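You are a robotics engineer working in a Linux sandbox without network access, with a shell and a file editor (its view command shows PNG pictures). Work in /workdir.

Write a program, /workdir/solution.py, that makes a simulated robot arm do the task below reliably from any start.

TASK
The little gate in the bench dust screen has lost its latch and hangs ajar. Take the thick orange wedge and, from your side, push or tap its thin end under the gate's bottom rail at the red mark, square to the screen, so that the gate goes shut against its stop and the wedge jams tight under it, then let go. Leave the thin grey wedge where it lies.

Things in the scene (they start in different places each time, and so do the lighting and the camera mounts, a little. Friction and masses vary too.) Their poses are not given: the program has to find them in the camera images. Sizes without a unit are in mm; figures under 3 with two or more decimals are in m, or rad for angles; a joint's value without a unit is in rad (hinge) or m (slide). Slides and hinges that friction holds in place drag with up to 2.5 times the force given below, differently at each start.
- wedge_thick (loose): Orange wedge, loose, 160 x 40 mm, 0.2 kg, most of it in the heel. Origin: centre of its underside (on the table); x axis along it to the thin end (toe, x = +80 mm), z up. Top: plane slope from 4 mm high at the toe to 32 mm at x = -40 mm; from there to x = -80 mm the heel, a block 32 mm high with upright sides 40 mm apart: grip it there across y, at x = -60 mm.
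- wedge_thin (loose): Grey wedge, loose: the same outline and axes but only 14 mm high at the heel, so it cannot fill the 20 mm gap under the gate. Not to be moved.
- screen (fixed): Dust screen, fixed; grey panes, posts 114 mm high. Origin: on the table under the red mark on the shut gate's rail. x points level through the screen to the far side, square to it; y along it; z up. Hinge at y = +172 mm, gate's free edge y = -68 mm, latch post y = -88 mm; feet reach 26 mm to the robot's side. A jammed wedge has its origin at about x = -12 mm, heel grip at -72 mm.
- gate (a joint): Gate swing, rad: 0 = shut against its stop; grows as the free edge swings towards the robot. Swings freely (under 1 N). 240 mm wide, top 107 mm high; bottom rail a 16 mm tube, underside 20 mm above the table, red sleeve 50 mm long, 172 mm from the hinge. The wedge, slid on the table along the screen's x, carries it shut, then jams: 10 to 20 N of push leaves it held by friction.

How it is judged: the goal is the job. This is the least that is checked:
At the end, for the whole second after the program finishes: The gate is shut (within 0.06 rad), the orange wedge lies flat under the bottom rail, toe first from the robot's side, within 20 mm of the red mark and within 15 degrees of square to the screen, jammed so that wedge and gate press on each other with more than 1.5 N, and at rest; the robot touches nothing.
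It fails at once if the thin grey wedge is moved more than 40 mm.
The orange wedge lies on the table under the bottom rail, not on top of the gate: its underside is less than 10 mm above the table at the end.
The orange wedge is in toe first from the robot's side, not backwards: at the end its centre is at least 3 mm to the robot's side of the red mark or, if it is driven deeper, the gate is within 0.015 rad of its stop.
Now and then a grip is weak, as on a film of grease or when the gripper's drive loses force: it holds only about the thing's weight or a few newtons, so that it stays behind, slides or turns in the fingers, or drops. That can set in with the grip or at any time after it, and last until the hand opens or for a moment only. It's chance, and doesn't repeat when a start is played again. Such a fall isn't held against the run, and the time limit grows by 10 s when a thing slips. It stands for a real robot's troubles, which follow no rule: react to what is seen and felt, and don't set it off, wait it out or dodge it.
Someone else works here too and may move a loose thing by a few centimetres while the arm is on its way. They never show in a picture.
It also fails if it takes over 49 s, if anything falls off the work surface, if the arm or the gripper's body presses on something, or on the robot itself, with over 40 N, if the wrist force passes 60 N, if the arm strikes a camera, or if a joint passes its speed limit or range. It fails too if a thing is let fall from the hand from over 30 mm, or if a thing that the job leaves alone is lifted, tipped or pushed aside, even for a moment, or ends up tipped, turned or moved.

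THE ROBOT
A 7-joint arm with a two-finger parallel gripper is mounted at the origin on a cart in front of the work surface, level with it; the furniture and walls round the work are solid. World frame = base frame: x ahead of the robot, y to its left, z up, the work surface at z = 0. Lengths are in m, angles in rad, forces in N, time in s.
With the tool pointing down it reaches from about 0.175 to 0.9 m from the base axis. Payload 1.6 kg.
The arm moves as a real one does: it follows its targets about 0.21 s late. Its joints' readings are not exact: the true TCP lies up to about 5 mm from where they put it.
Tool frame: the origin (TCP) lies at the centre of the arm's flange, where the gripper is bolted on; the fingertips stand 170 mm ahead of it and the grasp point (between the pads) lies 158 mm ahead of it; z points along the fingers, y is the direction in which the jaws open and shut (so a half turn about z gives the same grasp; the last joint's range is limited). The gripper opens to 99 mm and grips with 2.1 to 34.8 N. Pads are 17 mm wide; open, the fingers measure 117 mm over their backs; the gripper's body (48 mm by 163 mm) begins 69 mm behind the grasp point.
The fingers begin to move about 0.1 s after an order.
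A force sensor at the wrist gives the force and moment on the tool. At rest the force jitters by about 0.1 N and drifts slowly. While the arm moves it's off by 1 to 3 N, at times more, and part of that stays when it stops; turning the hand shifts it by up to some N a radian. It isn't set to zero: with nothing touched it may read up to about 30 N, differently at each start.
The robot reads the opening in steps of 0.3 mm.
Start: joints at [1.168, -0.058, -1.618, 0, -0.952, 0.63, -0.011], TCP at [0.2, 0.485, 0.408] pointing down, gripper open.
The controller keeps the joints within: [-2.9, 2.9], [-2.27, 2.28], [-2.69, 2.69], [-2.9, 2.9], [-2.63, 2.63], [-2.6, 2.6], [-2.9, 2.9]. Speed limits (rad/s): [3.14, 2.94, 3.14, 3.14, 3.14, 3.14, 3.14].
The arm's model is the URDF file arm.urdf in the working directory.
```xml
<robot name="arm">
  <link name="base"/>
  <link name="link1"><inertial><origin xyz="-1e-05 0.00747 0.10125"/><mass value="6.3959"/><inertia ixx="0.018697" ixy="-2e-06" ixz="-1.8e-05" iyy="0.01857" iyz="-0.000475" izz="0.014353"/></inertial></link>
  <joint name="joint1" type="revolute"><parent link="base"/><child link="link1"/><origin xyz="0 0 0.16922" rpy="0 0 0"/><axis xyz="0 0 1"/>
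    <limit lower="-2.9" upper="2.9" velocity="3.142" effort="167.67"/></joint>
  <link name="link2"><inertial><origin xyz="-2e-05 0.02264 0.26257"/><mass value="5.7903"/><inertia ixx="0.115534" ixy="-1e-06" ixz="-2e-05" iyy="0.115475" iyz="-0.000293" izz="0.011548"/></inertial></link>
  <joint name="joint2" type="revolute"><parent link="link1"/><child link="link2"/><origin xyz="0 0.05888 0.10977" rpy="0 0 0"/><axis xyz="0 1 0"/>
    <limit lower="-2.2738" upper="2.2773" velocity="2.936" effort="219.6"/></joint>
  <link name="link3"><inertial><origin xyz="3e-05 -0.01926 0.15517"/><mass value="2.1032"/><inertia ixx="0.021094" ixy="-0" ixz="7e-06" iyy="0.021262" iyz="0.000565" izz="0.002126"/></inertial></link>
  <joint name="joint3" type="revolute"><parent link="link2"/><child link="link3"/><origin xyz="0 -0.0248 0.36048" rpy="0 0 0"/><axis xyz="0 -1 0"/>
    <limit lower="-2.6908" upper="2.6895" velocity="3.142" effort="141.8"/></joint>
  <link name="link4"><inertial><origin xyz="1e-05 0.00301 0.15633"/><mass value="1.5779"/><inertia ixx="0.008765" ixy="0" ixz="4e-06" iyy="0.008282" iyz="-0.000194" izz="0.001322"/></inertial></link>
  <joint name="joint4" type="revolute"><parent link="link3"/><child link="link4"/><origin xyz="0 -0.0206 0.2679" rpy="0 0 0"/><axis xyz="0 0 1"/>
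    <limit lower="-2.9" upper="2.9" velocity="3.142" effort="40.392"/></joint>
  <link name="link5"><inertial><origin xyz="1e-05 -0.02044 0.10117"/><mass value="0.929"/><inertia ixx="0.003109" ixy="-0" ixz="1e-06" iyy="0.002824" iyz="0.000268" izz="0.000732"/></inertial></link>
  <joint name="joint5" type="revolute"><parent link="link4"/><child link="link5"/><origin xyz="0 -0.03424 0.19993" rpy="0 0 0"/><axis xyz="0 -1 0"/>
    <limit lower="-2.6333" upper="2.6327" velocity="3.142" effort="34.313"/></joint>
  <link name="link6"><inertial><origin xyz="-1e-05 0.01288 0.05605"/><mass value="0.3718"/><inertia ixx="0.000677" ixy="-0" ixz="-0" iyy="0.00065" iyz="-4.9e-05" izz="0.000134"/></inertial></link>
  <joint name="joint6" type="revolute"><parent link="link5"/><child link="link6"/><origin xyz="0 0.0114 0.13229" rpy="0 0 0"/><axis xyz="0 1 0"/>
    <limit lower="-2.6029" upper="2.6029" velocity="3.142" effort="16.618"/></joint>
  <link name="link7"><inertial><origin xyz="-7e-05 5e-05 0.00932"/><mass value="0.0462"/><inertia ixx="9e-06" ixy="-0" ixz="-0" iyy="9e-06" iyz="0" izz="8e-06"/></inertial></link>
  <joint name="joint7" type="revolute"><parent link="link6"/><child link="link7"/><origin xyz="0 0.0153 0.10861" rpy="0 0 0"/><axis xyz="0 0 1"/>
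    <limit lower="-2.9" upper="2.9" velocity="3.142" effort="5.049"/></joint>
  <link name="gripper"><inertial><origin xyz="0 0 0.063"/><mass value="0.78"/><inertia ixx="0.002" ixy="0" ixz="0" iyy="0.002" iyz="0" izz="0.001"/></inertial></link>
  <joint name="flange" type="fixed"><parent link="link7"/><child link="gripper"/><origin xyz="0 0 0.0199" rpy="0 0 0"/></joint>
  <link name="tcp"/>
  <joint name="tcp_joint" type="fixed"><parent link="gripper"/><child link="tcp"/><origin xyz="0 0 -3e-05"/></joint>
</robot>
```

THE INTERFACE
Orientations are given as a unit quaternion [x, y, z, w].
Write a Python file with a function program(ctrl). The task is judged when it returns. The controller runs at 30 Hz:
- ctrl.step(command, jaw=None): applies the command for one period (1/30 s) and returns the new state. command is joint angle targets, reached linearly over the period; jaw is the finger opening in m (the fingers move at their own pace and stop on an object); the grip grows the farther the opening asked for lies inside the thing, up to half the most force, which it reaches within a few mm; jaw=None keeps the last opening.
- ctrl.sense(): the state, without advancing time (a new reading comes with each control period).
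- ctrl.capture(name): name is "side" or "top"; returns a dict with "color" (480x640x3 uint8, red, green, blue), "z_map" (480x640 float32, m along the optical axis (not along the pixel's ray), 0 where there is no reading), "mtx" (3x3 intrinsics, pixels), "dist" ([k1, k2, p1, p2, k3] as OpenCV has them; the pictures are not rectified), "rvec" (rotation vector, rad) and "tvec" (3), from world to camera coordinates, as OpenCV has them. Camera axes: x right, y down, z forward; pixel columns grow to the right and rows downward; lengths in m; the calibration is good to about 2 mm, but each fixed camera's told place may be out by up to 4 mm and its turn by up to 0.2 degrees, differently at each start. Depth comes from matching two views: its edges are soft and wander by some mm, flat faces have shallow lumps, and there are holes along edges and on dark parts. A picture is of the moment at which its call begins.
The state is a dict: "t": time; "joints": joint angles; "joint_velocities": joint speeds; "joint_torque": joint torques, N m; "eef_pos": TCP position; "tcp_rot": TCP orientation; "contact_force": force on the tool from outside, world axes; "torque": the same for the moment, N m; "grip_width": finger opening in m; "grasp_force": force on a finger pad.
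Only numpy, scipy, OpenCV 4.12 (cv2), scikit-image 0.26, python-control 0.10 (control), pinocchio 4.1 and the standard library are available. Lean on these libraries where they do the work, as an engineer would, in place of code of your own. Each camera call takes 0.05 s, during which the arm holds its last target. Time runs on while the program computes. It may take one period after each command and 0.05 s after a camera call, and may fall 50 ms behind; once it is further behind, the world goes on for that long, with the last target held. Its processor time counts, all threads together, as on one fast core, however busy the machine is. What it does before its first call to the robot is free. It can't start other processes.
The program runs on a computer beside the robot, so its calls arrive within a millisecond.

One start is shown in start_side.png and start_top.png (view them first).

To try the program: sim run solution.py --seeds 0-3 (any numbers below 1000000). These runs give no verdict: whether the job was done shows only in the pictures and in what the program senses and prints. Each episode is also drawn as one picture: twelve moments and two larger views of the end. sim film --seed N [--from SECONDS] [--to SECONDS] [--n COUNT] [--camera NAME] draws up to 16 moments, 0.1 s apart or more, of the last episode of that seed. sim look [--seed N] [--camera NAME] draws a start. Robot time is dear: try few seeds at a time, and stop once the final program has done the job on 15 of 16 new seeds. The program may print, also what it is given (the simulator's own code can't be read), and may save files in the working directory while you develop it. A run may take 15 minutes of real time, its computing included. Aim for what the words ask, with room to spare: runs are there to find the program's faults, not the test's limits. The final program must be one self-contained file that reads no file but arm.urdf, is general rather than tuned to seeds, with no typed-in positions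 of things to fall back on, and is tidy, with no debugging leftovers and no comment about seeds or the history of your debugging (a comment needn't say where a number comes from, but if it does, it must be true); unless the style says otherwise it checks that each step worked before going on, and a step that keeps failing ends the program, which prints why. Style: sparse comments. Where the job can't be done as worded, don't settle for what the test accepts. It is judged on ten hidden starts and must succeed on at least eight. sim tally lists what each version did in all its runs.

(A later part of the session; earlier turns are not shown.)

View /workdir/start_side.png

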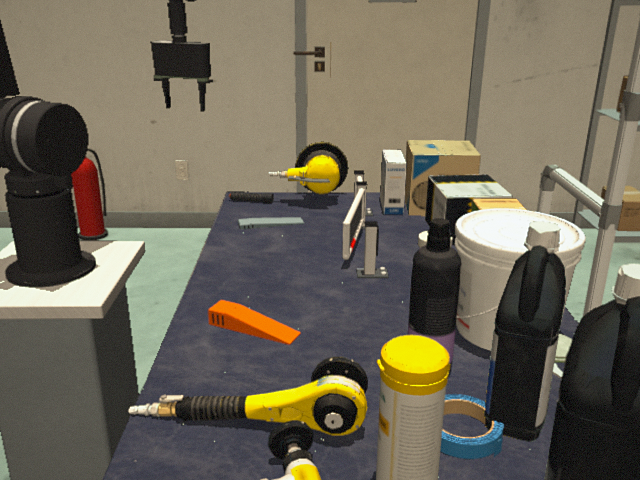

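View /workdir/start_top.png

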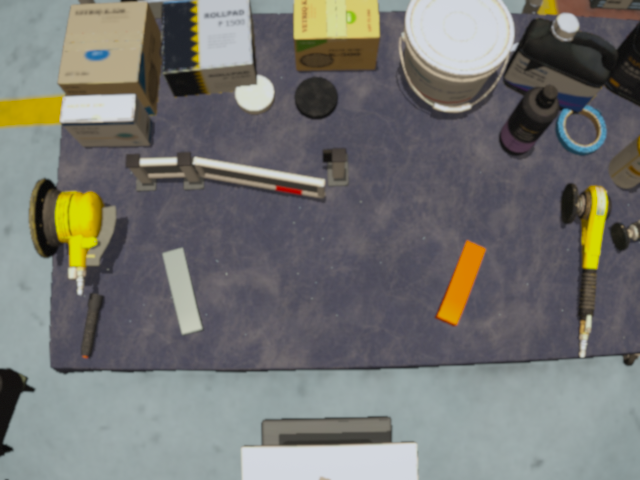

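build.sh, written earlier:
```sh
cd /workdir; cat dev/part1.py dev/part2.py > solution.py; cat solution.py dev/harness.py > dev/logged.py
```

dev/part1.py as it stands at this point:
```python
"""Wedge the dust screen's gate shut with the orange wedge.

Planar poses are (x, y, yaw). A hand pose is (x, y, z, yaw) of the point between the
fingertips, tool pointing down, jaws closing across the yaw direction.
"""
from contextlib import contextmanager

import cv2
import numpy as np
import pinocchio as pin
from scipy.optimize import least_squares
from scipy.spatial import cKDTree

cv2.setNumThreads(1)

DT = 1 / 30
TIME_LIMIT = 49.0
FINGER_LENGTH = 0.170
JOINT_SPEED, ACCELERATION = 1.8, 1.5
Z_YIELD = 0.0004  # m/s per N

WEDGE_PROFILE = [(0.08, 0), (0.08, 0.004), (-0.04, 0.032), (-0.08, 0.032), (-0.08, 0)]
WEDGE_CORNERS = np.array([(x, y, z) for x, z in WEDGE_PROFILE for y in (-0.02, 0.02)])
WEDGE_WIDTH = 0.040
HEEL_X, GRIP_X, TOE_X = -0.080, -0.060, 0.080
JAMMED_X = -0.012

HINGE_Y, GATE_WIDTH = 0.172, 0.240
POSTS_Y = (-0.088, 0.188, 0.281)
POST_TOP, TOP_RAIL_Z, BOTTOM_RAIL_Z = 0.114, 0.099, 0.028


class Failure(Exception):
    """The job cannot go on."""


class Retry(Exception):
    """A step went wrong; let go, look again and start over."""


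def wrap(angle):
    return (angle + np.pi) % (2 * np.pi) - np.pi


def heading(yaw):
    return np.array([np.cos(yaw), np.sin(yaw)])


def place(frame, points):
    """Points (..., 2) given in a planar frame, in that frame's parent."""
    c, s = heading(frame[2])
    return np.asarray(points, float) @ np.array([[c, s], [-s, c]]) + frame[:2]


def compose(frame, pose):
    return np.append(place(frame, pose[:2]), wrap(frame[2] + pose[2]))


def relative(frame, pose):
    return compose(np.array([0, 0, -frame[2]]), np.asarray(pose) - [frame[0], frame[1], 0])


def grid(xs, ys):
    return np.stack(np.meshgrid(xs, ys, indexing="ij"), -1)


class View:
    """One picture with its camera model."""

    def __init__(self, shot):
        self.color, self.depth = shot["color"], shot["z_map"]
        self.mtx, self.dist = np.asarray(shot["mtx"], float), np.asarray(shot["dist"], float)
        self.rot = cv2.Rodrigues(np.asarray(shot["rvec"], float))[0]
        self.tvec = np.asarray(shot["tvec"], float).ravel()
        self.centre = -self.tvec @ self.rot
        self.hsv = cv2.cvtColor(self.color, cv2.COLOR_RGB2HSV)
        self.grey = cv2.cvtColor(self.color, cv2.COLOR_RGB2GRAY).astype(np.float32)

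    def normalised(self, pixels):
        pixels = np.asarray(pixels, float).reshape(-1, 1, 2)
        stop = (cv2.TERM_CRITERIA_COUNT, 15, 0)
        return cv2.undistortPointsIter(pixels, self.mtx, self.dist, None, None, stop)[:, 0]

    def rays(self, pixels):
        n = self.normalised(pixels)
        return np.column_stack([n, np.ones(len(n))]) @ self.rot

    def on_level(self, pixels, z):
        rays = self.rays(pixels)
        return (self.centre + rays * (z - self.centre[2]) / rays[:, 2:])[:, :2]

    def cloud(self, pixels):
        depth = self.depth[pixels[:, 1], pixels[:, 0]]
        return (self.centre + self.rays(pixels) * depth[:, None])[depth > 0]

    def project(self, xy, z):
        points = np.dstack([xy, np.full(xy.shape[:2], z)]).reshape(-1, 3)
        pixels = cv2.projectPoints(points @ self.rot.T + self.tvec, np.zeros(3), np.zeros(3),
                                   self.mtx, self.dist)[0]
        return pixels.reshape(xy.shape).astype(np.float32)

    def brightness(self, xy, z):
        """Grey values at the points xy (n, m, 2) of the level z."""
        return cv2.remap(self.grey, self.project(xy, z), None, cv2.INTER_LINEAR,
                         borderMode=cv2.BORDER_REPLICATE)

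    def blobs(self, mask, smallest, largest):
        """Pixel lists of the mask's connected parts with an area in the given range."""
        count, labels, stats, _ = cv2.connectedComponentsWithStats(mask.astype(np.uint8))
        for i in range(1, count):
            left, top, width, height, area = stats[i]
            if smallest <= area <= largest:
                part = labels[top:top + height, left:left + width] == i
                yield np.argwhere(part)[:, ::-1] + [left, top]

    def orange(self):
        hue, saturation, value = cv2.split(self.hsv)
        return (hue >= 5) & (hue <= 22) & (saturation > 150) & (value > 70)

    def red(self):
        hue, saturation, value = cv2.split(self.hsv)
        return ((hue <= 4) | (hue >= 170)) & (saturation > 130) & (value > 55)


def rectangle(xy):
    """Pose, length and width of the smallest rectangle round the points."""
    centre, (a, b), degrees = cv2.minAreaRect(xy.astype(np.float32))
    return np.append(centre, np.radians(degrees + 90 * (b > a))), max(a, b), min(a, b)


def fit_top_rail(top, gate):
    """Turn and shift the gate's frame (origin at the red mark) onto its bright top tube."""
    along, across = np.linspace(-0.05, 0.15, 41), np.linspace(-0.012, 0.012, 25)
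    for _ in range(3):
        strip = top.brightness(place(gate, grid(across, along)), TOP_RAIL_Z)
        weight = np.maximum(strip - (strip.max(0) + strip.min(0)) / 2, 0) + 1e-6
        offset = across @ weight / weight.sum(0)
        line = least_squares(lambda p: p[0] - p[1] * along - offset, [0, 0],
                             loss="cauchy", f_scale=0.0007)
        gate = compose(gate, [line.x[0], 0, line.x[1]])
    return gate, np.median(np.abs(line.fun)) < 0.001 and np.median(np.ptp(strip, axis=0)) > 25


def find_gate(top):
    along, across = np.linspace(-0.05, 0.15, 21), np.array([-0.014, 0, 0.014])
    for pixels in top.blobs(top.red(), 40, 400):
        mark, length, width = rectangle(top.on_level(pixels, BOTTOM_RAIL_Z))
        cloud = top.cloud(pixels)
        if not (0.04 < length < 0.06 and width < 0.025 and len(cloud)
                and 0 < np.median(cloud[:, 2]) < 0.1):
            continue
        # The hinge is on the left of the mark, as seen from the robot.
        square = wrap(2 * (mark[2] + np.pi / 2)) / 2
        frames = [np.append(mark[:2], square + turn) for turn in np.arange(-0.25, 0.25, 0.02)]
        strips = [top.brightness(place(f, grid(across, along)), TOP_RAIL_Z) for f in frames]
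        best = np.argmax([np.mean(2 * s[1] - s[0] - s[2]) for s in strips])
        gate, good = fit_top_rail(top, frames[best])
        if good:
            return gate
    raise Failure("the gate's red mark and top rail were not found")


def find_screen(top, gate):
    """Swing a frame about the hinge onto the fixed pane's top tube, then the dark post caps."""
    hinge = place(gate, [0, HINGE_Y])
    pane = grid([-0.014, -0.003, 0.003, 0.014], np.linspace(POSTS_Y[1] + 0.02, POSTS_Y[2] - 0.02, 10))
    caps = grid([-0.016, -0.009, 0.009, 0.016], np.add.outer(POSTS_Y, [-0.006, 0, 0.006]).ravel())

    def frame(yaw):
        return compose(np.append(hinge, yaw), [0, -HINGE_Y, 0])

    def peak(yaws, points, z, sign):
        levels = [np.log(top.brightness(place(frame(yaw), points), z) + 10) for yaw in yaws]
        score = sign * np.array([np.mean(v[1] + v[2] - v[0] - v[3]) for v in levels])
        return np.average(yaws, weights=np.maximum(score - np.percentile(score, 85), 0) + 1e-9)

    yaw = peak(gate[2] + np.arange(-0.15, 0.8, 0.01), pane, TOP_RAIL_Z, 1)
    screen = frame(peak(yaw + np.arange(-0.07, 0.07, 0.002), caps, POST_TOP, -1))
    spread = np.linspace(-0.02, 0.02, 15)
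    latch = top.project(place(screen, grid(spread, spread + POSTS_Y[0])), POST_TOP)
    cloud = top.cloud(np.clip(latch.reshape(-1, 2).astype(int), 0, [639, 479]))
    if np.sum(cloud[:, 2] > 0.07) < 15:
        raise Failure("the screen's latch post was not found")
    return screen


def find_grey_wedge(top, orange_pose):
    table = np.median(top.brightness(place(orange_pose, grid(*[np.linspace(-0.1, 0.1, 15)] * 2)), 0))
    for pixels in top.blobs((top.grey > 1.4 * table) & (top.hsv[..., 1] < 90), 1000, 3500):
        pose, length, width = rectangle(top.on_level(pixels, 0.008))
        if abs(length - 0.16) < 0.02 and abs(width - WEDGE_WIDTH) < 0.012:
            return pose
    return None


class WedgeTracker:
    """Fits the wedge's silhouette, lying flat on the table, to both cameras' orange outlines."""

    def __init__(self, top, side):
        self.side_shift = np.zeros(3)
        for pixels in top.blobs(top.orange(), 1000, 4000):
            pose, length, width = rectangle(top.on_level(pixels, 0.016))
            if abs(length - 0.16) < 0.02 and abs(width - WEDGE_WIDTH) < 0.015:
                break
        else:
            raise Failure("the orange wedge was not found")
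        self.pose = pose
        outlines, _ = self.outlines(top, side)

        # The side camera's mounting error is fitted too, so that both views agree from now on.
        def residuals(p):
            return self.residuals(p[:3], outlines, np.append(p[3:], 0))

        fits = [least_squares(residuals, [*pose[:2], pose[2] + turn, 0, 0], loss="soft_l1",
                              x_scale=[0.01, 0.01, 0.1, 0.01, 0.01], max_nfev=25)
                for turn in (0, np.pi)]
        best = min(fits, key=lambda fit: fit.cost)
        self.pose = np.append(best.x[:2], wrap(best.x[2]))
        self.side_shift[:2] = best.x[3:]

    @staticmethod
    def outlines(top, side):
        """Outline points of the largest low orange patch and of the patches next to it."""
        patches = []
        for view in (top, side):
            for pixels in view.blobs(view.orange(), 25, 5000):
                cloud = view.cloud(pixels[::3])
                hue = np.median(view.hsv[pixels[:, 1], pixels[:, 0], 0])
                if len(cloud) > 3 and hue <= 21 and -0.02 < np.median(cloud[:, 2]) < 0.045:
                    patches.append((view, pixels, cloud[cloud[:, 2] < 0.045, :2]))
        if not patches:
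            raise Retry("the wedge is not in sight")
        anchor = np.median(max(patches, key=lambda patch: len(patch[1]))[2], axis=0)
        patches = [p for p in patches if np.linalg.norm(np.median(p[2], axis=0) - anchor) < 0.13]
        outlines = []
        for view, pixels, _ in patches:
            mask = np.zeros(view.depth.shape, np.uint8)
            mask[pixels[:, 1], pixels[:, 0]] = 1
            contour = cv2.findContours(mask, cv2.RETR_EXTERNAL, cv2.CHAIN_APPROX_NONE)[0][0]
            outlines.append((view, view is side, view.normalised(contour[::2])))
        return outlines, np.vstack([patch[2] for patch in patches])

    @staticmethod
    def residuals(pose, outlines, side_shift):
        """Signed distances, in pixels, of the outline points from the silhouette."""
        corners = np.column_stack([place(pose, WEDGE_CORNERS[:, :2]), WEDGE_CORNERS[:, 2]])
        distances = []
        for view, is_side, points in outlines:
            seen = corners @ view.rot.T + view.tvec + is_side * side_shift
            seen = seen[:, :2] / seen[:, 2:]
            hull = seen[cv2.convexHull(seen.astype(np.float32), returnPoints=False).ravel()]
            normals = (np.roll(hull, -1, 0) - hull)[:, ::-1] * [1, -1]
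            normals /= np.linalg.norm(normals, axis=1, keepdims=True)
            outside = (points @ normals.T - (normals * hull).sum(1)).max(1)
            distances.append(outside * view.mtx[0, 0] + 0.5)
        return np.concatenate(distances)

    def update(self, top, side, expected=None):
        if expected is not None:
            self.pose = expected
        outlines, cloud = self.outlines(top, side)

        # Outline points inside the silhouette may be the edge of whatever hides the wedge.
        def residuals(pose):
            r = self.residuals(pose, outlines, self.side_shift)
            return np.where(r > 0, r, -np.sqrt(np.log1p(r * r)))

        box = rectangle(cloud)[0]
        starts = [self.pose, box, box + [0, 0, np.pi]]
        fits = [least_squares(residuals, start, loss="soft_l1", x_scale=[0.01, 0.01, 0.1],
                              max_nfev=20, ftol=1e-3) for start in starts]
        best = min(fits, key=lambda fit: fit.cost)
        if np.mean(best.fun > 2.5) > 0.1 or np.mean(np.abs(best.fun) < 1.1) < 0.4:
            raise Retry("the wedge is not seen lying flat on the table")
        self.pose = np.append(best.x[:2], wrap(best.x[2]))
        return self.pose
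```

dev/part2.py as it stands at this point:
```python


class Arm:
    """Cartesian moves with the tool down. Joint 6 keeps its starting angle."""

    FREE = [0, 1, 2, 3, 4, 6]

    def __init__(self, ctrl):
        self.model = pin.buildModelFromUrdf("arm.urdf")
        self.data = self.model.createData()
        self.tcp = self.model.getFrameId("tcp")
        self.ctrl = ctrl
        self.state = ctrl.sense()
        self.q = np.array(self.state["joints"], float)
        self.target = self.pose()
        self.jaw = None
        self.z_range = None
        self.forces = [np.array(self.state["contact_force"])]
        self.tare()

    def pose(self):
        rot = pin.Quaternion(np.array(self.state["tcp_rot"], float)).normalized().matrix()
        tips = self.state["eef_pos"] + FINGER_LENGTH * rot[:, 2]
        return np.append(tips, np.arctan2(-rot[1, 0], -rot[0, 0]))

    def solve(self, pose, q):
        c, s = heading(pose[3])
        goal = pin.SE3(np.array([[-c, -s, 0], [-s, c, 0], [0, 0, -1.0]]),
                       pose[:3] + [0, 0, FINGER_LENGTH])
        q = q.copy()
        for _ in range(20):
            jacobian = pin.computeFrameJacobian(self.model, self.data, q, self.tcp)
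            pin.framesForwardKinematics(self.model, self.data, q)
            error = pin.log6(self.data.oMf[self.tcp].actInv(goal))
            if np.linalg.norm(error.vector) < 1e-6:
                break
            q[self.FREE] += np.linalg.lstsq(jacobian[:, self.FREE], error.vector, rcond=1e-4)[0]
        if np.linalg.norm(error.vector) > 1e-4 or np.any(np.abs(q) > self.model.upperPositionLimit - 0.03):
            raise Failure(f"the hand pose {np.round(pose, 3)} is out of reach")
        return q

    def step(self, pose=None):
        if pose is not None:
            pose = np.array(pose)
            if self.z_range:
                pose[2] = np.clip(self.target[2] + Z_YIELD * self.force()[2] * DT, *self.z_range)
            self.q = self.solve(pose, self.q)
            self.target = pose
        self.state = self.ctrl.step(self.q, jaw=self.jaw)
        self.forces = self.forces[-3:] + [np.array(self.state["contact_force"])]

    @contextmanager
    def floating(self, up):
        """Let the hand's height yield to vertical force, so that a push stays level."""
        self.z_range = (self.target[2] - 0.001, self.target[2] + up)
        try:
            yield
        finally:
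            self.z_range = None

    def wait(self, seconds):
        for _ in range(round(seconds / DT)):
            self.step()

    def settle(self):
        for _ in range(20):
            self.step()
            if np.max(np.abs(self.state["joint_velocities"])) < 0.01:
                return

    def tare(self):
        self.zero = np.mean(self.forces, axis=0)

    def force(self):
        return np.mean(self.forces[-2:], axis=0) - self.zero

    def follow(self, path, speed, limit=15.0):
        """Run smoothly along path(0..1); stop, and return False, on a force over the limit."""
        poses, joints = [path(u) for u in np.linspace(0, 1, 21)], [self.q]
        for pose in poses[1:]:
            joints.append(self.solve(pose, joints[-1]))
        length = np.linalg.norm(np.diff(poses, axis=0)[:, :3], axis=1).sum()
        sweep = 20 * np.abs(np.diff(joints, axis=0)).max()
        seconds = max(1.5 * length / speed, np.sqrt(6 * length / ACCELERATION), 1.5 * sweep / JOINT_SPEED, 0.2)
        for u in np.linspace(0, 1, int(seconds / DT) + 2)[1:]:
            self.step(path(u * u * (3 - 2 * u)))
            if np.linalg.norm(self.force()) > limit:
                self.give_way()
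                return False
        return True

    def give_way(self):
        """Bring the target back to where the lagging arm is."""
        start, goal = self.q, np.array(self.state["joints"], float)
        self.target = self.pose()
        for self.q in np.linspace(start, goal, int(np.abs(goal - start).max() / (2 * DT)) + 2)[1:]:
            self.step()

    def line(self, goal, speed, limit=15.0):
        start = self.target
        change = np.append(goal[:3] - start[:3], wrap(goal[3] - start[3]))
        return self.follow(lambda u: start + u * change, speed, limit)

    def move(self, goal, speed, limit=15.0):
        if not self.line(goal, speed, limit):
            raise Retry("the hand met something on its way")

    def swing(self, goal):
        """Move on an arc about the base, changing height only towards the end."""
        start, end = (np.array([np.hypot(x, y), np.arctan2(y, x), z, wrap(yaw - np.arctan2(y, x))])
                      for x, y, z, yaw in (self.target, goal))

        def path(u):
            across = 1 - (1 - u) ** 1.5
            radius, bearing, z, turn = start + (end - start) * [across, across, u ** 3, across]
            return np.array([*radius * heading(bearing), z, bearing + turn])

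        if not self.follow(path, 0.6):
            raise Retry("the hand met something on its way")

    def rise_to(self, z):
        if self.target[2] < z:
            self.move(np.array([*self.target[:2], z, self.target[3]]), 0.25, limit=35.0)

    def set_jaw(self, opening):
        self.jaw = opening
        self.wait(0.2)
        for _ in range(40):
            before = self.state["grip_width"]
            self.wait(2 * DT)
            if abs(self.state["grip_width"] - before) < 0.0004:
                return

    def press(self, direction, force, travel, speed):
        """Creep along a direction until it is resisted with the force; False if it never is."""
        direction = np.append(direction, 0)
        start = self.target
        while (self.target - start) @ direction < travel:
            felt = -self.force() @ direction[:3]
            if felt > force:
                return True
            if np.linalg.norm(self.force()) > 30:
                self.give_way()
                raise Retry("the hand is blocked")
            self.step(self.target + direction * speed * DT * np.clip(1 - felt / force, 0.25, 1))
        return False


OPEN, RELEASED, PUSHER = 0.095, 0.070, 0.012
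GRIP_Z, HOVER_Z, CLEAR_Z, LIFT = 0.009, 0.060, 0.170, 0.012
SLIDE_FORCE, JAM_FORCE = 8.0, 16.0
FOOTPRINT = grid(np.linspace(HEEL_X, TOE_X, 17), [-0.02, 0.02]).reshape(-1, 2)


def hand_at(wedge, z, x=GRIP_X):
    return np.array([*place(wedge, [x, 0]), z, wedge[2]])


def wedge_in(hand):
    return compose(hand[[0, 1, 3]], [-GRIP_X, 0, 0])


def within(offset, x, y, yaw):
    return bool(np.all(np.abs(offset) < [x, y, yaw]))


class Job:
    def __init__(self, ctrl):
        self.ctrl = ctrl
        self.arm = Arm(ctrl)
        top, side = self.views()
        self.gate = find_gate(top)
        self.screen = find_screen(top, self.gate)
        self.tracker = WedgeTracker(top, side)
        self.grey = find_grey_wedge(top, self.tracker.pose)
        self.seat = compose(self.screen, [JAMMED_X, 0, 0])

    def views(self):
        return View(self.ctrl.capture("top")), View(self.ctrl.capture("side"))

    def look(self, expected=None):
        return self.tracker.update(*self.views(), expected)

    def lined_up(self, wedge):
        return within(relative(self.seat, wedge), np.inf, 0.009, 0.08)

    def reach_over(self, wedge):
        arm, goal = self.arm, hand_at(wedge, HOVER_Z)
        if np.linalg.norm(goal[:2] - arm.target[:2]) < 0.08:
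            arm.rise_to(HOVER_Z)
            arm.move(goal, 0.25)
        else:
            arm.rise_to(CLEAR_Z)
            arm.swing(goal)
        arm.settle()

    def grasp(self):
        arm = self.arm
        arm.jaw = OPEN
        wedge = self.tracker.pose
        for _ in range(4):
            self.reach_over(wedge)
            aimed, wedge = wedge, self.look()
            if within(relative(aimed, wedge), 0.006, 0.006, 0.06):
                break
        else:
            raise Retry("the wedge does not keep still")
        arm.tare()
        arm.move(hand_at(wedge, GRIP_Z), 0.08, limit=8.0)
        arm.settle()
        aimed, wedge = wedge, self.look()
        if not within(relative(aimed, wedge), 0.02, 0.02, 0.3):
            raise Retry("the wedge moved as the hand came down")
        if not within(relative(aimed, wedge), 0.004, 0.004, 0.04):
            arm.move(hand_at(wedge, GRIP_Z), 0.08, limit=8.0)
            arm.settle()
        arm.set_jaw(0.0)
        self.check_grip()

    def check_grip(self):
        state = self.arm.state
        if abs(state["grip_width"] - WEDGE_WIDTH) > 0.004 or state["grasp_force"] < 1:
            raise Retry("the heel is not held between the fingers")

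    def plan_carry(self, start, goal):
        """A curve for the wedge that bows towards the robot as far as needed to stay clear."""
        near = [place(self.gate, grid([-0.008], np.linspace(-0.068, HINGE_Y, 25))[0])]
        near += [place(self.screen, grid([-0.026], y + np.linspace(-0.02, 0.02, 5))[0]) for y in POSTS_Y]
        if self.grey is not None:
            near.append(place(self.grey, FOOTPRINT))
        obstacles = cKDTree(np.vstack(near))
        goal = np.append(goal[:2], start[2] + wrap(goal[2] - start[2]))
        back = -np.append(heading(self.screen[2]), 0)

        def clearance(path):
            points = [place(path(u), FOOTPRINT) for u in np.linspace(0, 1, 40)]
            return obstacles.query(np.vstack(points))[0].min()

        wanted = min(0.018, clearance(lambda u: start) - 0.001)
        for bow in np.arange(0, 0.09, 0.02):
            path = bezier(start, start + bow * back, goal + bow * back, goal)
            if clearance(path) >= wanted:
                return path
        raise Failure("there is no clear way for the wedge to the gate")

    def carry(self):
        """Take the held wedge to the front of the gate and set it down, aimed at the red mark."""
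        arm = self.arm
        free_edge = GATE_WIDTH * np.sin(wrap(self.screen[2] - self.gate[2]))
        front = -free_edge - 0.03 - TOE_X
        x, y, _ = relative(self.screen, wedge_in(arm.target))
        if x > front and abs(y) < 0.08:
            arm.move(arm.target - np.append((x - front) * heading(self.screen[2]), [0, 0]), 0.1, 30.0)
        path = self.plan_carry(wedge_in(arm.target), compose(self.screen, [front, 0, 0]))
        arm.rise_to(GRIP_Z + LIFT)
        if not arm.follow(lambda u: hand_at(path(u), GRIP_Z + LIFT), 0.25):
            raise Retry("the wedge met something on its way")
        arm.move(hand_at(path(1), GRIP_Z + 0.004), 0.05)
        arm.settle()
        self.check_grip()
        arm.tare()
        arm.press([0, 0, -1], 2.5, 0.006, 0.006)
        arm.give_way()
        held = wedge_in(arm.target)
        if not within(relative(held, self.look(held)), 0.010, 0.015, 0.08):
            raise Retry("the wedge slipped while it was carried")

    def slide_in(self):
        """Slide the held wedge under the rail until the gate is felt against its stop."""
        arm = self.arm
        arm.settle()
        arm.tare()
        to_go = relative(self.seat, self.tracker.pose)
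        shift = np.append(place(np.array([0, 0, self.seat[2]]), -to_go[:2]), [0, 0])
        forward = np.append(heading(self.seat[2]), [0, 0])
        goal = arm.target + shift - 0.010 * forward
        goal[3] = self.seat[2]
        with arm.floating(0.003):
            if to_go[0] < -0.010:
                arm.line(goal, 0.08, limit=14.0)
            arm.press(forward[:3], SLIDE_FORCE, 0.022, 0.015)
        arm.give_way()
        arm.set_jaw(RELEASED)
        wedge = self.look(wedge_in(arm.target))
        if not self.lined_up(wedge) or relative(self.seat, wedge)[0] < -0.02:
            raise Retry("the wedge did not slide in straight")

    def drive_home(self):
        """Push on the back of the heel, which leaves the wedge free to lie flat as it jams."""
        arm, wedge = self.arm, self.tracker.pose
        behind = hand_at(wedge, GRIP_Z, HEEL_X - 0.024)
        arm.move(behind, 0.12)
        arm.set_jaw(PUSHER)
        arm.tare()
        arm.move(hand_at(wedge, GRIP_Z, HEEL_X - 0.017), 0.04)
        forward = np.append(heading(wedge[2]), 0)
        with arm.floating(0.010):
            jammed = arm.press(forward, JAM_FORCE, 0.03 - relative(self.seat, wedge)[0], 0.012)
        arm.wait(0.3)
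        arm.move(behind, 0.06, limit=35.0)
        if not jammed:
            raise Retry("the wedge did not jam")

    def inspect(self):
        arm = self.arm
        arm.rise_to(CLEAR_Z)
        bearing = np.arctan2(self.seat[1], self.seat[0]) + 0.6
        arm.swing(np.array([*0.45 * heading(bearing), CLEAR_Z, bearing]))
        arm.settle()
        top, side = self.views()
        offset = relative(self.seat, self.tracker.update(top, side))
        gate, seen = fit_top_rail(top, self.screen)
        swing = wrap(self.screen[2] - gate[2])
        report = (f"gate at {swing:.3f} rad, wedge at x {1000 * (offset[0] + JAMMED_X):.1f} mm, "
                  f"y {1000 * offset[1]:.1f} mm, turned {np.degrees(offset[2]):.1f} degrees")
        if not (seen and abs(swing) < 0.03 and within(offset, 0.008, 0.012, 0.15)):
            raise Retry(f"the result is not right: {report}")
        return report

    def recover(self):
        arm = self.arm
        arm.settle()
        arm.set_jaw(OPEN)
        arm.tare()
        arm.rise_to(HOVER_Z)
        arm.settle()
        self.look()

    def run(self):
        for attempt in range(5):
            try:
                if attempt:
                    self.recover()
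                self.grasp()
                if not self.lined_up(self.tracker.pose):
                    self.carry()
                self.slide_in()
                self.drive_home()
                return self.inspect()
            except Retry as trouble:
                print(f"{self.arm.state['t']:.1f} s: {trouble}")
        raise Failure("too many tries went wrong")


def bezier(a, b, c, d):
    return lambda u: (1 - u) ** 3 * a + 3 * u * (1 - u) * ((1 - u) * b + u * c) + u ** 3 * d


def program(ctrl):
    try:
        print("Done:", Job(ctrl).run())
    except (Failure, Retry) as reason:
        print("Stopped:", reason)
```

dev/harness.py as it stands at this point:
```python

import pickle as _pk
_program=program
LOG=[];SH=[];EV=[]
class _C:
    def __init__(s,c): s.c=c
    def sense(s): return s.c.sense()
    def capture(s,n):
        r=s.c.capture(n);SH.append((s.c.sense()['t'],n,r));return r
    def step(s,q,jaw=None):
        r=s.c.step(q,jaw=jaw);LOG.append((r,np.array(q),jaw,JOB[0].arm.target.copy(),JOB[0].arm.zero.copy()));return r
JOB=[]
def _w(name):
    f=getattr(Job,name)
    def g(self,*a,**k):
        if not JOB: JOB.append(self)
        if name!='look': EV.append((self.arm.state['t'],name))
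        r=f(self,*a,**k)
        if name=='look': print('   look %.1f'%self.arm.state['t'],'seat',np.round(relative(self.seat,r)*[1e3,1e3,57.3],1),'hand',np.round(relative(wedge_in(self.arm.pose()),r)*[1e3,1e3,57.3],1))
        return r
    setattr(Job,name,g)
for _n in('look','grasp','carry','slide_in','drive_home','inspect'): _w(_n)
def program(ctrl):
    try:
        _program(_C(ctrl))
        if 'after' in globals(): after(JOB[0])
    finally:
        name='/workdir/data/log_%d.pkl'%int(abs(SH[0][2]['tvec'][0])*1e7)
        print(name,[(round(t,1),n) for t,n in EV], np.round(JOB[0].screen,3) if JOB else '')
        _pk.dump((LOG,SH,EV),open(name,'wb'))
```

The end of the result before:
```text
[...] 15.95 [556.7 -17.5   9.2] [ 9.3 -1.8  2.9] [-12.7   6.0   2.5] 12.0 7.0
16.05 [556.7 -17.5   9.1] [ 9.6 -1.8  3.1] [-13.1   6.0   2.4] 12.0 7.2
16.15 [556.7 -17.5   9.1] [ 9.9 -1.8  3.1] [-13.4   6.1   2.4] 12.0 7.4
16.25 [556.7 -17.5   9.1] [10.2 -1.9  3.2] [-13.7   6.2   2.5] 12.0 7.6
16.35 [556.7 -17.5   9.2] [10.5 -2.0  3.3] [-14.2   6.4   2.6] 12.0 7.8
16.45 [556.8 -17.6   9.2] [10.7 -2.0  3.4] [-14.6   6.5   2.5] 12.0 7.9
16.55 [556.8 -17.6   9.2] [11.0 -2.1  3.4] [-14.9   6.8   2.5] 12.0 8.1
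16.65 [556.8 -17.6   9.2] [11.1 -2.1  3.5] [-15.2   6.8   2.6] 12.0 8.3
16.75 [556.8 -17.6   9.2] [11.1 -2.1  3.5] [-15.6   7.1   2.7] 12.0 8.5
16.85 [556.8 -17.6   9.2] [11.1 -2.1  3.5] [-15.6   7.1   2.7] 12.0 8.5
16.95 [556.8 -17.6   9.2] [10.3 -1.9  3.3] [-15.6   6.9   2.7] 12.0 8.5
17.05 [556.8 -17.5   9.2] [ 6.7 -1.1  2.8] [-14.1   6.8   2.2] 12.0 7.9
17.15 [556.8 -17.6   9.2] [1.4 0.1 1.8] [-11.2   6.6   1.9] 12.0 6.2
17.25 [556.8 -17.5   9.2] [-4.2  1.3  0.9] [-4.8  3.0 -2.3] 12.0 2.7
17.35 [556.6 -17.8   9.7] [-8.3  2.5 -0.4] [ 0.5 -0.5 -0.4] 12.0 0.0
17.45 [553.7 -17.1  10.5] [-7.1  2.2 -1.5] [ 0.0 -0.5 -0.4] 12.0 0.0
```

```bash
cd /workdir; python3 - <<'E'
s=open('dev/part1.py').read()
s=s.replace("TIME_LIMIT = 49.0\n","")
s=s.replace('''def find_grey_wedge(top, orange_pose):
    table = np.median(top.brightness(place(orange_pose, grid(*[np.linspace(-0.1, 0.1, 15)] * 2)), 0))
''','''def find_grey_wedge(top, table):
''')
s=s.replace('''JAMMED_X = -0.012
''','''JAMMED_X = -0.012
''')
s=s.replace('''

class Failure''','''
OPEN, RELEASED, PUSHER = 0.095, 0.075, 0.012
GRIP_Z, HOVER_Z, CLEAR_Z, LIFT = 0.009, 0.060, 0.170, 0.012
SLIDE_FORCE, JAM_FORCE = 8.0, 16.0
TRIES = 5


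class Failure''',1)
s=s.replace('''

class View''','''

def bezier(a, b, c, d):
    return lambda u: (1 - u) ** 3 * a + 3 * u * (1 - u) * ((1 - u) * b + u * c) + u ** 3 * d


def within(offset, x, y, yaw):
    return bool(np.all(np.abs(offset) < [x, y, yaw]))


def hand_at(wedge, z, x=GRIP_X):
    return np.array([*place(wedge, [x, 0]), z, wedge[2]])


def wedge_in(hand):
    return compose(hand[[0, 1, 3]], [-GRIP_X, 0, 0])


class View''',1)
open('dev/part1.py','w').write(s)
s=open('dev/part2.py').read()
s=s[:s.index('OPEN, RELEASED')]+'''class Job:
    def __init__(self, ctrl):
        self.ctrl = ctrl
        self.arm = Arm(ctrl)
        top, side = self.views()
        self.gate = find_gate(top)
        self.screen = find_screen(top, self.gate)
        self.seat = compose(self.screen, [JAMMED_X, 0, 0])
        self.tracker = WedgeTracker(top, side)
        in_front = grid(np.linspace(-0.25, -0.1, 10), np.linspace(-0.2, 0.2, 20))
        self.table = np.median(top.brightness(place(self.screen, in_front), 0))
        self.grey = find_grey_wedge(top, self.table)
        if self.grey is None:
            print("The grey wedge was not found, so the way is planned without it")

    def views(self):
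        return View(self.ctrl.capture("top")), View(self.ctrl.capture("side"))

    def look(self, expected=None):
        top, side = self.views()
        grey = find_grey_wedge(top, self.table)
        if grey is not None:
            self.grey = grey
        return self.tracker.update(top, side, expected)

    def from_seat(self):
        return relative(self.seat, self.tracker.pose)

    def reach_over(self, wedge):
        arm, goal = self.arm, hand_at(wedge, HOVER_Z)
        if np.linalg.norm(goal[:2] - arm.target[:2]) < 0.08:
            arm.rise_to(HOVER_Z)
            arm.move(goal, 0.25)
        else:
            arm.rise_to(CLEAR_Z)
            arm.swing(goal)
        arm.settle()

    def stand_aside(self):
        bearing = np.arctan2(self.seat[1], self.seat[0]) + 0.6
        self.arm.rise_to(CLEAR_Z)
        self.arm.swing(np.array([*0.45 * heading(bearing), CLEAR_Z, bearing]))
        self.arm.settle()

    def grasp(self, opening):
        arm, wedge = self.arm, self.tracker.pose
        arm.jaw = opening
        for _ in range(4):
            self.reach_over(wedge)
            aimed, wedge = wedge, self.look()
            if within(relative(aimed, wedge), 0.006, 0.006, 0.06):
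                break
        else:
            raise Retry("the wedge does not keep still")
        arm.tare()
        arm.move(hand_at(wedge, GRIP_Z), 0.07, limit=6.0)
        arm.settle()
        aimed, wedge = wedge, self.look()
        if not within(relative(aimed, wedge), 0.03, 0.02, 0.3):
            raise Retry("the wedge moved as the hand came down")
        if not within(relative(aimed, wedge), 0.004, 0.004, 0.04):
            arm.move(hand_at(wedge, GRIP_Z), 0.08, limit=8.0)
            arm.settle()
        arm.set_jaw(0.0)
        self.check_grip()

    def check_grip(self):
        state = self.arm.state
        if abs(state["grip_width"] - WEDGE_WIDTH) > 0.004 or state["grasp_force"] < 5:
            raise Retry("the heel is not held firmly between the fingers")

    def check_held(self):
        self.check_grip()
        held = wedge_in(self.arm.pose())
        if not within(relative(held, self.look(held)), 0.012, 0.015, 0.08):
            raise Retry("the wedge has slipped in the fingers")

    def plan_carry(self, start, goal):
        """A curve for the wedge that bows towards the robot as far as needed to stay clear."""
        outline = grid(np.linspace(HEEL_X, TOE_X, 17), [-0.02, 0.02]).reshape(-1, 2)
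        with_fingers = np.vstack([outline, [[GRIP_X, -0.03], [GRIP_X, 0.03]]])
        rail = grid([-0.008], np.linspace(HINGE_Y - GATE_WIDTH, HINGE_Y, 25))[0]
        feet = grid([-0.026], np.add.outer(POSTS_Y, np.linspace(-0.02, 0.02, 5)).ravel())[0]
        near = [place(self.gate, rail), place(self.screen, feet)]
        if self.grey is not None:
            near.append(place(self.grey, outline))
        obstacles = cKDTree(np.vstack(near))

        def clearance(poses):
            return obstacles.query(np.vstack([place(pose, with_fingers) for pose in poses]))[0].min()

        goal = np.append(goal[:2], start[2] + wrap(goal[2] - start[2]))
        back = -np.append(heading(self.screen[2]), 0)
        wanted = min(0.02, clearance([start]), max(clearance([goal]), 0.008)) - 0.001
        for bow in np.arange(0, 0.09, 0.02):
            path = bezier(start, start + bow * back, goal + bow * back, goal)
            if clearance(map(path, np.linspace(0, 1, 40))) >= wanted:
                return path
        raise Failure("there is no clear way for the wedge to the gate")

    def carry(self):
        """Take the held wedge to the front of the gate and set it down, aimed at the red mark."""
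        arm = self.arm
        free_edge = GATE_WIDTH * np.sin(wrap(self.screen[2] - self.gate[2]))
        front = compose(self.screen, [-free_edge - 0.03 - TOE_X, 0, 0])
        path = self.plan_carry(wedge_in(arm.target), front)
        arm.rise_to(GRIP_Z + LIFT)
        if not arm.follow(lambda u: hand_at(path(u), GRIP_Z + LIFT), 0.25):
            raise Retry("the wedge met something on its way")
        arm.settle()
        self.check_grip()
        arm.tare()
        touched = arm.press([0, 0, -1], 2.5, LIFT + 0.003, 0.008)
        arm.give_way()
        if not touched:
            raise Retry("the wedge was not felt to touch down")
        self.check_held()

    def straighten(self):
        """Drag a wedge that already lies before the red mark into line, without lifting it."""
        arm = self.arm
        goal = compose(self.seat, [min(self.from_seat()[0], -0.02), 0, 0])
        arm.tare()
        with arm.floating(0.003):
            arm.move(hand_at(goal, GRIP_Z), 0.04, limit=25.0)
        arm.settle()
        self.check_held()

    def slide_in(self):
        """Slide the held wedge under the rail until the gate is felt against its stop."""
        arm = self.arm
        arm.settle()
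        arm.tare()
        forward = np.append(heading(self.seat[2]), 0)
        shift = np.append(self.seat[:2] - self.tracker.pose[:2], 0) - 0.010 * forward
        with arm.floating(0.003):
            if shift @ forward > 0:
                arm.line(np.append(arm.target[:3] + shift, self.seat[2]), 0.08, limit=14.0)
            arm.press(forward, SLIDE_FORCE, 0.022, 0.015)
        arm.give_way()
        arm.set_jaw(RELEASED)
        self.look(wedge_in(arm.pose()))
        if not within(self.from_seat(), 0.03, 0.010, 0.10):
            raise Retry("the wedge did not slide straight in")

    def drive_home(self):
        """Push on the back of the heel, which leaves the wedge free to lie flat as it jams."""
        arm, held = self.arm, wedge_in(self.arm.target)
        heel = HEEL_X + relative(held, self.tracker.pose)[0]
        behind = hand_at(held, GRIP_Z, heel - 0.030)
        arm.tare()
        arm.move(behind, 0.12)
        arm.settle()
        arm.set_jaw(PUSHER)
        if arm.state["grip_width"] > PUSHER + 0.005:
            raise Retry("the fingers did not close behind the heel")
        arm.tare()
        arm.move(hand_at(held, GRIP_Z, heel - 0.018), 0.04)
        with arm.floating(0.010):
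            jammed = arm.press(np.append(heading(held[2]), 0), JAM_FORCE,
                               0.035 - self.from_seat()[0], 0.014)
        arm.wait(0.3)
        arm.move(behind, 0.06, limit=35.0)
        if not jammed:
            raise Retry("the wedge did not jam")

    def inspect(self):
        self.stand_aside()
        top, side = self.views()
        x, y, turn = relative(self.screen, self.tracker.update(top, side))
        gate, seen = fit_top_rail(top, self.screen)
        swing = wrap(self.screen[2] - gate[2])
        report = (f"gate at {swing:.3f} rad, wedge at x {1000 * x:.1f} mm, y {1000 * y:.1f} mm, "
                  f"turned {np.degrees(turn):.1f} degrees")
        if not (seen and abs(swing) < 0.03 and within([x - JAMMED_X, y, turn], 0.008, 0.013, 0.15)):
            raise Retry(f"the result is not right: {report}")
        return report

    def recover(self):
        arm = self.arm
        arm.settle()
        arm.set_jaw(max(RELEASED, arm.jaw))
        arm.tare()
        arm.rise_to(HOVER_Z)
        arm.settle()
        try:
            self.look()
        except Retry:
            self.stand_aside()
            self.look()

    def run(self):
        for attempt in range(TRIES):
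            try:
                if attempt:
                    self.recover()
                self.grasp(RELEASED if within(self.from_seat(), np.inf, 0.1, np.inf) else OPEN)
                if not within(self.from_seat(), np.inf, 0.04, 0.4):
                    self.carry()
                elif not within(self.from_seat(), np.inf, 0.006, 0.06):
                    self.straighten()
                self.slide_in()
                self.drive_home()
                return self.inspect()
            except Retry as trouble:
                print(f"{self.arm.state['t']:.1f} s: {trouble}")
        self.arm.set_jaw(RELEASED)
        self.arm.tare()
        self.arm.rise_to(CLEAR_Z)
        raise Failure(f"all {TRIES} tries went wrong")


def program(ctrl):
    try:
        print("Done:", Job(ctrl).run())
    except (Failure, Retry) as reason:
        print("Stopped:", reason)
'''
open('dev/part2.py','w').write(s)
E
sed -i "s/'carry','slide_in'/'carry','straighten','slide_in'/" dev/harness.py
sh dev/build.sh; sim run dev/pulled.py --seeds 1-5
```

```text
seed 1: stopped at 45.41 s: the program stopped with an error, or used up its computing time (45.41 s, 0.51 s of it while the program computed)
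  peaks (forces smoothed over 0.04 s; joint_speed as a share of its limit): {'wrist_N': 22.96, 'joint_speed': 0.41}
  printed:
    Traceback (most recent call last):
      File "/workdir/dev/pulled.py", line 686, in program
        if 'after' in globals(): after(JOB[0])
                                 ~~~~~^^^^^^^^
      File "/workdir/dev/pulled.py", line 694, in after
        job.grasp()
        ~~~~~~~~~^^
      File "/workdir/dev/pulled.py", line 678, in g
        r=f(self,*a,**k)
    TypeError: Job.grasp() missing 1 required positional argument: 'opening'
    
    During handling of the above exception, another exception occurred:
    
    Traceback (most recent call last):
      File "/workdir/dev/pulled.py", line 690, in program
        _pk.dump((LOG,SH,EV),open(name,'wb'))
        ~~~~~~~~^^^^^^^^^^^^^^^^^^^^^^^^^^^^^
    OSError: [Errno 27] File too large
       look 3.0 seat [-261.3 -299.5  -17. ] hand [-0.7 -0.1  0.1]
       look 4.5 seat [-261.2 -299.5  -17.2] hand [-0.1  0.1 -0.1]
       look 9.2 seat [-155.5    3.5   -1.2] hand [ 2.9  3.5 -1.2]
       look 12.0 seat [-42.8   0.5  -0.8] hand [ 6.   2.8 -0.8]
    12.0 s: the wedge did not slide straight in
       look 13.4 seat [-42.7   0.2  -0.3] hand [ 7.6  2.7 -0.2]
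       look 14.0 seat [-42.7   0.2  -0.3] hand [ 0.8  0.3 -0. ]
       look 15.5 seat [-42.7   0.3  -0.7] hand [-0.2  0.1 -0.4]
       look 16.8 seat [-39.7   1.8  -2.4] hand [ 1.6  1.2 -2.1]
    16.8 s: the wedge did not slide straight in
       look 18.1 seat [-39.7   2.   -2.4] hand [ 2.7  1.6 -2.1]
       look 18.9 seat [-39.7   2.2  -1.9] hand [0.1 0.3 0.4]
       look 20.4 seat [-39.7   2.1  -2.8] hand [-0.2 -0.3 -0.9]
       look 21.9 seat [-35.    3.9  -4.6] hand [ 2.8  1.8 -3. ]
    21.9 s: the wedge did not slide straight in
       look 23.2 seat [-35.1   3.4  -3.7] hand [ 3.9  1.2 -2.1]
       look 23.9 seat [-34.9   3.6  -2.9] hand [0.3 0.3 0.7]
       look 25.4 seat [-34.9   3.6  -4.5] hand [-0.2 -0.  -1.5]
       look 26.6 seat [-35.1   4.1  -0. ] hand [0.  3.9 0. ]
       look 29.4 seat [-33.6  -0.5   0.8] hand [-43.5   3.7   0.8]
    29.4 s: the wedge did not slide straight in
       look 30.7 seat [-33.7  -0.2   0.9] hand [-42.9   4.1   0.9]
       look 31.7 seat [-33.2  -0.3   0.5] hand [ 0.1 -0.  -0.4]
       look 33.3 seat [-33.1  -0.4   0.2] hand [-0.1 -0.1 -0.3]
       look 34.8 seat [-20.6   2.6  -0.7] hand [ 1.7  2.5 -0.8]
    Done: gate at -0.004 rad, wedge at x -11.7 mm, y 2.2 mm, turned -1.8 degrees
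    pull test from 45.3083
    /workdir/data/log_104447.pkl [(0.0, 'grasp'), (5.1, 'carry'), (9.2, 'slide_in'), (13.4, 'grasp'), (16.0, 'slide_in'), (18.1, 'grasp'), (21.0, 'slide_in'), (23.2, 'grasp'), (25.9, 'straighten'), (26.6, 'slide_in'), (30.7, 'grasp'), (33.8, 'slide_in'), (34.8, 'drive_home'), (42.9, 'inspect'), (45.3, 'grasp')] [0.644 0.067 0.212]
seed 2: stopped at 38.00 s: the program stopped with an error, or used up its computing time (38.0 s, 0.43 s of it while the program computed)
  peaks (forces smoothed over 0.04 s; joint_speed as a share of its limit): {'wrist_N': 24.08, 'joint_speed': 0.42}; upsets: ['wedge_thick was moved 19 mm at 2.0 s']
  printed:
    Traceback (most recent call last):
      File "/workdir/dev/pulled.py", line 686, in program
        if 'after' in globals(): after(JOB[0])
                                 ~~~~~^^^^^^^^
      File "/workdir/dev/pulled.py", line 694, in after
        job.grasp()
        ~~~~~~~~~^^
      File "/workdir/dev/pulled.py", line 678, in g
        r=f(self,*a,**k)
    TypeError: Job.grasp() missing 1 required positional argument: 'opening'
    
    During handling of the above exception, another exception occurred:
    
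    Traceback (most recent call last):
      File "/workdir/dev/pulled.py", line 690, in program
        _pk.dump((LOG,SH,EV),open(name,'wb'))
        ~~~~~~~~^^^^^^^^^^^^^^^^^^^^^^^^^^^^^
    OSError: [Errno 27] File too large
       look 2.9 seat [-116.9 -260.   -13.4] hand [18.5 -1.6  0.2]
       look 3.7 seat [-116.8 -260.   -13.5] hand [ 1.2  0.2 -0.1]
       look 5.2 seat [-117.2 -260.1  -13.2] hand [-0.5 -0.1  0.3]
       look 9.6 seat [-152.7    0.6   -0.2] hand [ 0.3  0.6 -0.2]
       look 12.4 seat [-40.    0.2   0. ] hand [1.4 1.4 0.1]
    12.4 s: the wedge did not slide straight in
       look 13.7 seat [-41.2   1.    1. ] hand [1.8 1.8 1. ]
       look 14.4 seat [-41.3   1.3   0.8] hand [-0.   0.5 -0.1]
       look 15.9 seat [-39.7   0.2  -0.1] hand [ 1.3 -1.2 -0.9]
       look 17.3 seat [-37.8   1.3  -0.1] hand [ 2.6  0.1 -0.7]
    17.3 s: the wedge did not slide straight in
       look 18.6 seat [-39.5   2.2   0.5] hand [ 2.   1.  -0.2]
       look 19.1 seat [-39.1   2.3   0.5] hand [0.4 0.3 0. ]
       look 20.6 seat [-37.8   0.9   0.2] hand [ 1.2 -1.5 -0.4]
       look 22.1 seat [-34.5   2.3  -0.6] hand [ 3.3  0.2 -1.1]
    22.1 s: the wedge did not slide straight in
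       look 23.4 seat [-35.9   3.5   0.4] hand [ 3.1  1.3 -0.2]
       look 24.0 seat [-35.9   3.    0.4] hand [ 0.2 -0.4  0. ]
       look 25.5 seat [-34.5   2.4  -0.7] hand [ 1.2 -0.7 -1.1]
       look 27.0 seat [-29.6   1.8  -0.4] hand [ 3.7 -0.4 -0.7]
    Done: gate at -0.004 rad, wedge at x -11.2 mm, y 0.4 mm, turned -1.5 degrees
    pull test from 37.9
    /workdir/data/log_208628.pkl [(0.0, 'grasp'), (5.7, 'carry'), (9.6, 'slide_in'), (13.7, 'grasp'), (16.4, 'slide_in'), (18.6, 'grasp'), (21.3, 'slide_in'), (23.4, 'grasp'), (26.1, 'slide_in'), (27.0, 'drive_home'), (35.6, 'inspect'), (37.9, 'grasp')] [ 0.627 -0.034 -0.2  ]
seed 3: stopped at 45.16 s: the program stopped with an error, or used up its computing time (45.16 s, 0.49 s of it while the program computed)
  peaks (forces smoothed over 0.04 s; joint_speed as a share of its limit): {'wrist_N': 24.19, 'joint_speed': 0.41}; upsets: ['wedge_thick was moved 25 mm at 1.7 s']
  printed:
    Traceback (most recent call last):
      File "/workdir/dev/pulled.py", line 686, in program
        if 'after' in globals(): after(JOB[0])
                                 ~~~~~^^^^^^^^
      File "/workdir/dev/pulled.py", line 694, in after
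        job.grasp()
        ~~~~~~~~~^^
      File "/workdir/dev/pulled.py", line 678, in g
        r=f(self,*a,**k)
    TypeError: Job.grasp() missing 1 required positional argument: 'opening'
    
    During handling of the above exception, another exception occurred:
    
    Traceback (most recent call last):
      File "/workdir/dev/pulled.py", line 690, in program
        _pk.dump((LOG,SH,EV),open(name,'wb'))
        ~~~~~~~~^^^^^^^^^^^^^^^^^^^^^^^^^^^^^
    OSError: [Errno 27] File too large
       look 3.0 seat [-165.3 -212.1  -20.9] hand [-19.9  15.2   0.5]
       look 3.8 seat [-165.1 -212.   -21. ] hand [-0.5  0.5 -0.1]
       look 5.3 seat [-165.5 -211.9  -20.9] hand [-0.7 -0.   0.1]
       look 9.4 seat [-150.4   -5.1    2.6] hand [-1.  -5.1  2.6]
       look 10.7 seat [-148.3   -4.9    3. ] hand [ 0.2 -5.5  3. ]
    10.7 s: the wedge did not slide straight in
       look 12.0 seat [-148.6   -5.3    3.5] hand [ 1.2 -5.4  3.6]
       look 12.9 seat [-148.5   -5.1    3.3] hand [ 0.2  0.1 -0.2]
       look 14.4 seat [-148.4   -4.7    2.8] hand [-0.2  0.4 -0.5]
       look 17.6 seat [-39.7 -12.    3.6] hand [ 1.1 -8.6  3. ]
    17.6 s: the wedge did not slide straight in
       look 18.9 seat [-39.9 -12.    3.5] hand [ 2.6 -8.2  2.9]
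       look 19.7 seat [-39.6 -12.2   3.6] hand [ 0.5 -0.5  0.1]
       look 21.3 seat [-39.6 -12.1   3.5] hand [-0.3  0.2 -0.1]
       look 22.9 seat [-36.   -5.2   6.7] hand [ 3.  -4.2  6.7]
    22.9 s: the wedge has slipped in the fingers
       look 24.4 seat [-36.2  -4.8   7.4] hand [ 3.9 -5.2  7.3]
       look 25.2 seat [-36.2  -4.8   7.2] hand [ 0.1 -0.2 -0.1]
       look 26.8 seat [-36.3  -3.3   6.1] hand [ 0.   1.7 -1.1]
       look 28.2 seat [-32.3  -5.7   6.3] hand [ 3.4 -4.   6.3]
    28.2 s: the wedge has slipped in the fingers
       look 29.7 seat [-32.2  -6.5   6.6] hand [ 4.6 -6.8  6.6]
       look 30.6 seat [-32.1  -6.5   6.7] hand [ 0.2 -0.3  0.1]
       look 32.1 seat [-32.1  -6.2   6.5] hand [-0.1  0.3 -0.2]
       look 33.6 seat [-29.   -8.3   3.6] hand [ 2.6 -8.   3.6]
       look 34.7 seat [-21.9  -2.4   1.3] hand [ 1.  -8.3  1.3]
    Done: gate at -0.003 rad, wedge at x -11.7 mm, y -0.6 mm, turned -1.4 degrees
    pull test from 45.0583
    /workdir/data/log_10863.pkl [(0.0, 'grasp'), (5.9, 'carry'), (9.4, 'slide_in'), (12.0, 'grasp'), (14.9, 'slide_in'), (18.9, 'grasp'), (21.8, 'straighten'), (24.4, 'grasp'), (27.2, 'straighten'), (29.7, 'grasp'), (32.7, 'straighten'), (33.6, 'slide_in'), (34.7, 'drive_home'), (42.6, 'inspect'), (45.1, 'grasp')] [ 0.609 -0.048  0.04 ]
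seed 4: stopped at 22.59 s: the program stopped with an error, or used up its computing time (22.59 s, 0.16 s of it while the program computed)
  peaks (forces smoothed over 0.04 s; joint_speed as a share of its limit): {'wrist_N': 17.36, 'joint_speed': 0.41}
  printed:
    Traceback (most recent call last):
      File "/workdir/dev/pulled.py", line 686, in program
        if 'after' in globals(): after(JOB[0])
                                 ~~~~~^^^^^^^^
      File "/workdir/dev/pulled.py", line 694, in after
        job.grasp()
        ~~~~~~~~~^^
      File "/workdir/dev/pulled.py", line 678, in g
        r=f(self,*a,**k)
    TypeError: Job.grasp() missing 1 required positional argument: 'opening'
       look 2.9 seat [-157.3 -296.9   -6.5] hand [-0.8 -0.4  0. ]
       look 4.5 seat [-157.2 -296.9   -6.5] hand [0.  0.1 0. ]
       look 9.0 seat [-157.     1.9   -0.4] hand [ 1.4  1.9 -0.4]
       look 13.8 seat [-0.4  0.9  1.3] hand [-0.   2.6  1.3]
    Done: gate at -0.005 rad, wedge at x -11.7 mm, y -2.0 mm, turned 0.9 degrees
    pull test from 22.4917
    /workdir/data/log_367259.pkl [(0.0, 'grasp'), (5.0, 'carry'), (9.0, 'slide_in'), (13.8, 'drive_home'), (20.1, 'inspect'), (22.5, 'grasp')] [ 0.68  -0.003 -0.208]
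seed 5: stopped at 23.52 s: the program stopped with an error, or used up its computing time (23.52 s, 0.12 s of it while the program computed)
  peaks (forces smoothed over 0.04 s; joint_speed as a share of its limit): {'wrist_N': 17.34, 'joint_speed': 0.42}
  printed:
    Traceback (most recent call last):
      File "/workdir/dev/pulled.py", line 686, in program
        if 'after' in globals(): after(JOB[0])
                                 ~~~~~^^^^^^^^
      File "/workdir/dev/pulled.py", line 694, in after
        job.grasp()
        ~~~~~~~~~^^
      File "/workdir/dev/pulled.py", line 678, in g
        r=f(self,*a,**k)
    TypeError: Job.grasp() missing 1 required positional argument: 'opening'
       look 2.1 seat [-263.3  188.1  -20. ] hand [-0.1 -0.6  0. ]
       look 3.6 seat [-263.3  187.9  -20.6] hand [-0.1 -0.3 -0.6]
       look 8.0 seat [-166.9   -2.    -0. ] hand [ 0.7 -2.  -0. ]
       look 15.2 seat [ 1.1 -0.3  0.6] hand [ 0.2 -1.6  0.6]
    Done: gate at -0.003 rad, wedge at x -11.0 mm, y 0.2 mm, turned -0.6 degrees
    pull test from 23.4167
    /workdir/data/log_237184.pkl [(0.0, 'grasp'), (4.2, 'carry'), (8.0, 'slide_in'), (15.2, 'drive_home'), (21.0, 'inspect'), (23.4, 'grasp')] [ 0.672  0.04  -0.106]
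seed 1 drawn, picture: /workdir/pics/film_16_1.png
seed 2 drawn, picture: /workdir/pics/film_16_2.png
seed 3 drawn, picture: /workdir/pics/film_16_3.png
seed 4 drawn, picture: /workdir/pics/film_16_4.png
seed 5 drawn, picture: /workdir/pics/film_16_5.png
5 run
```

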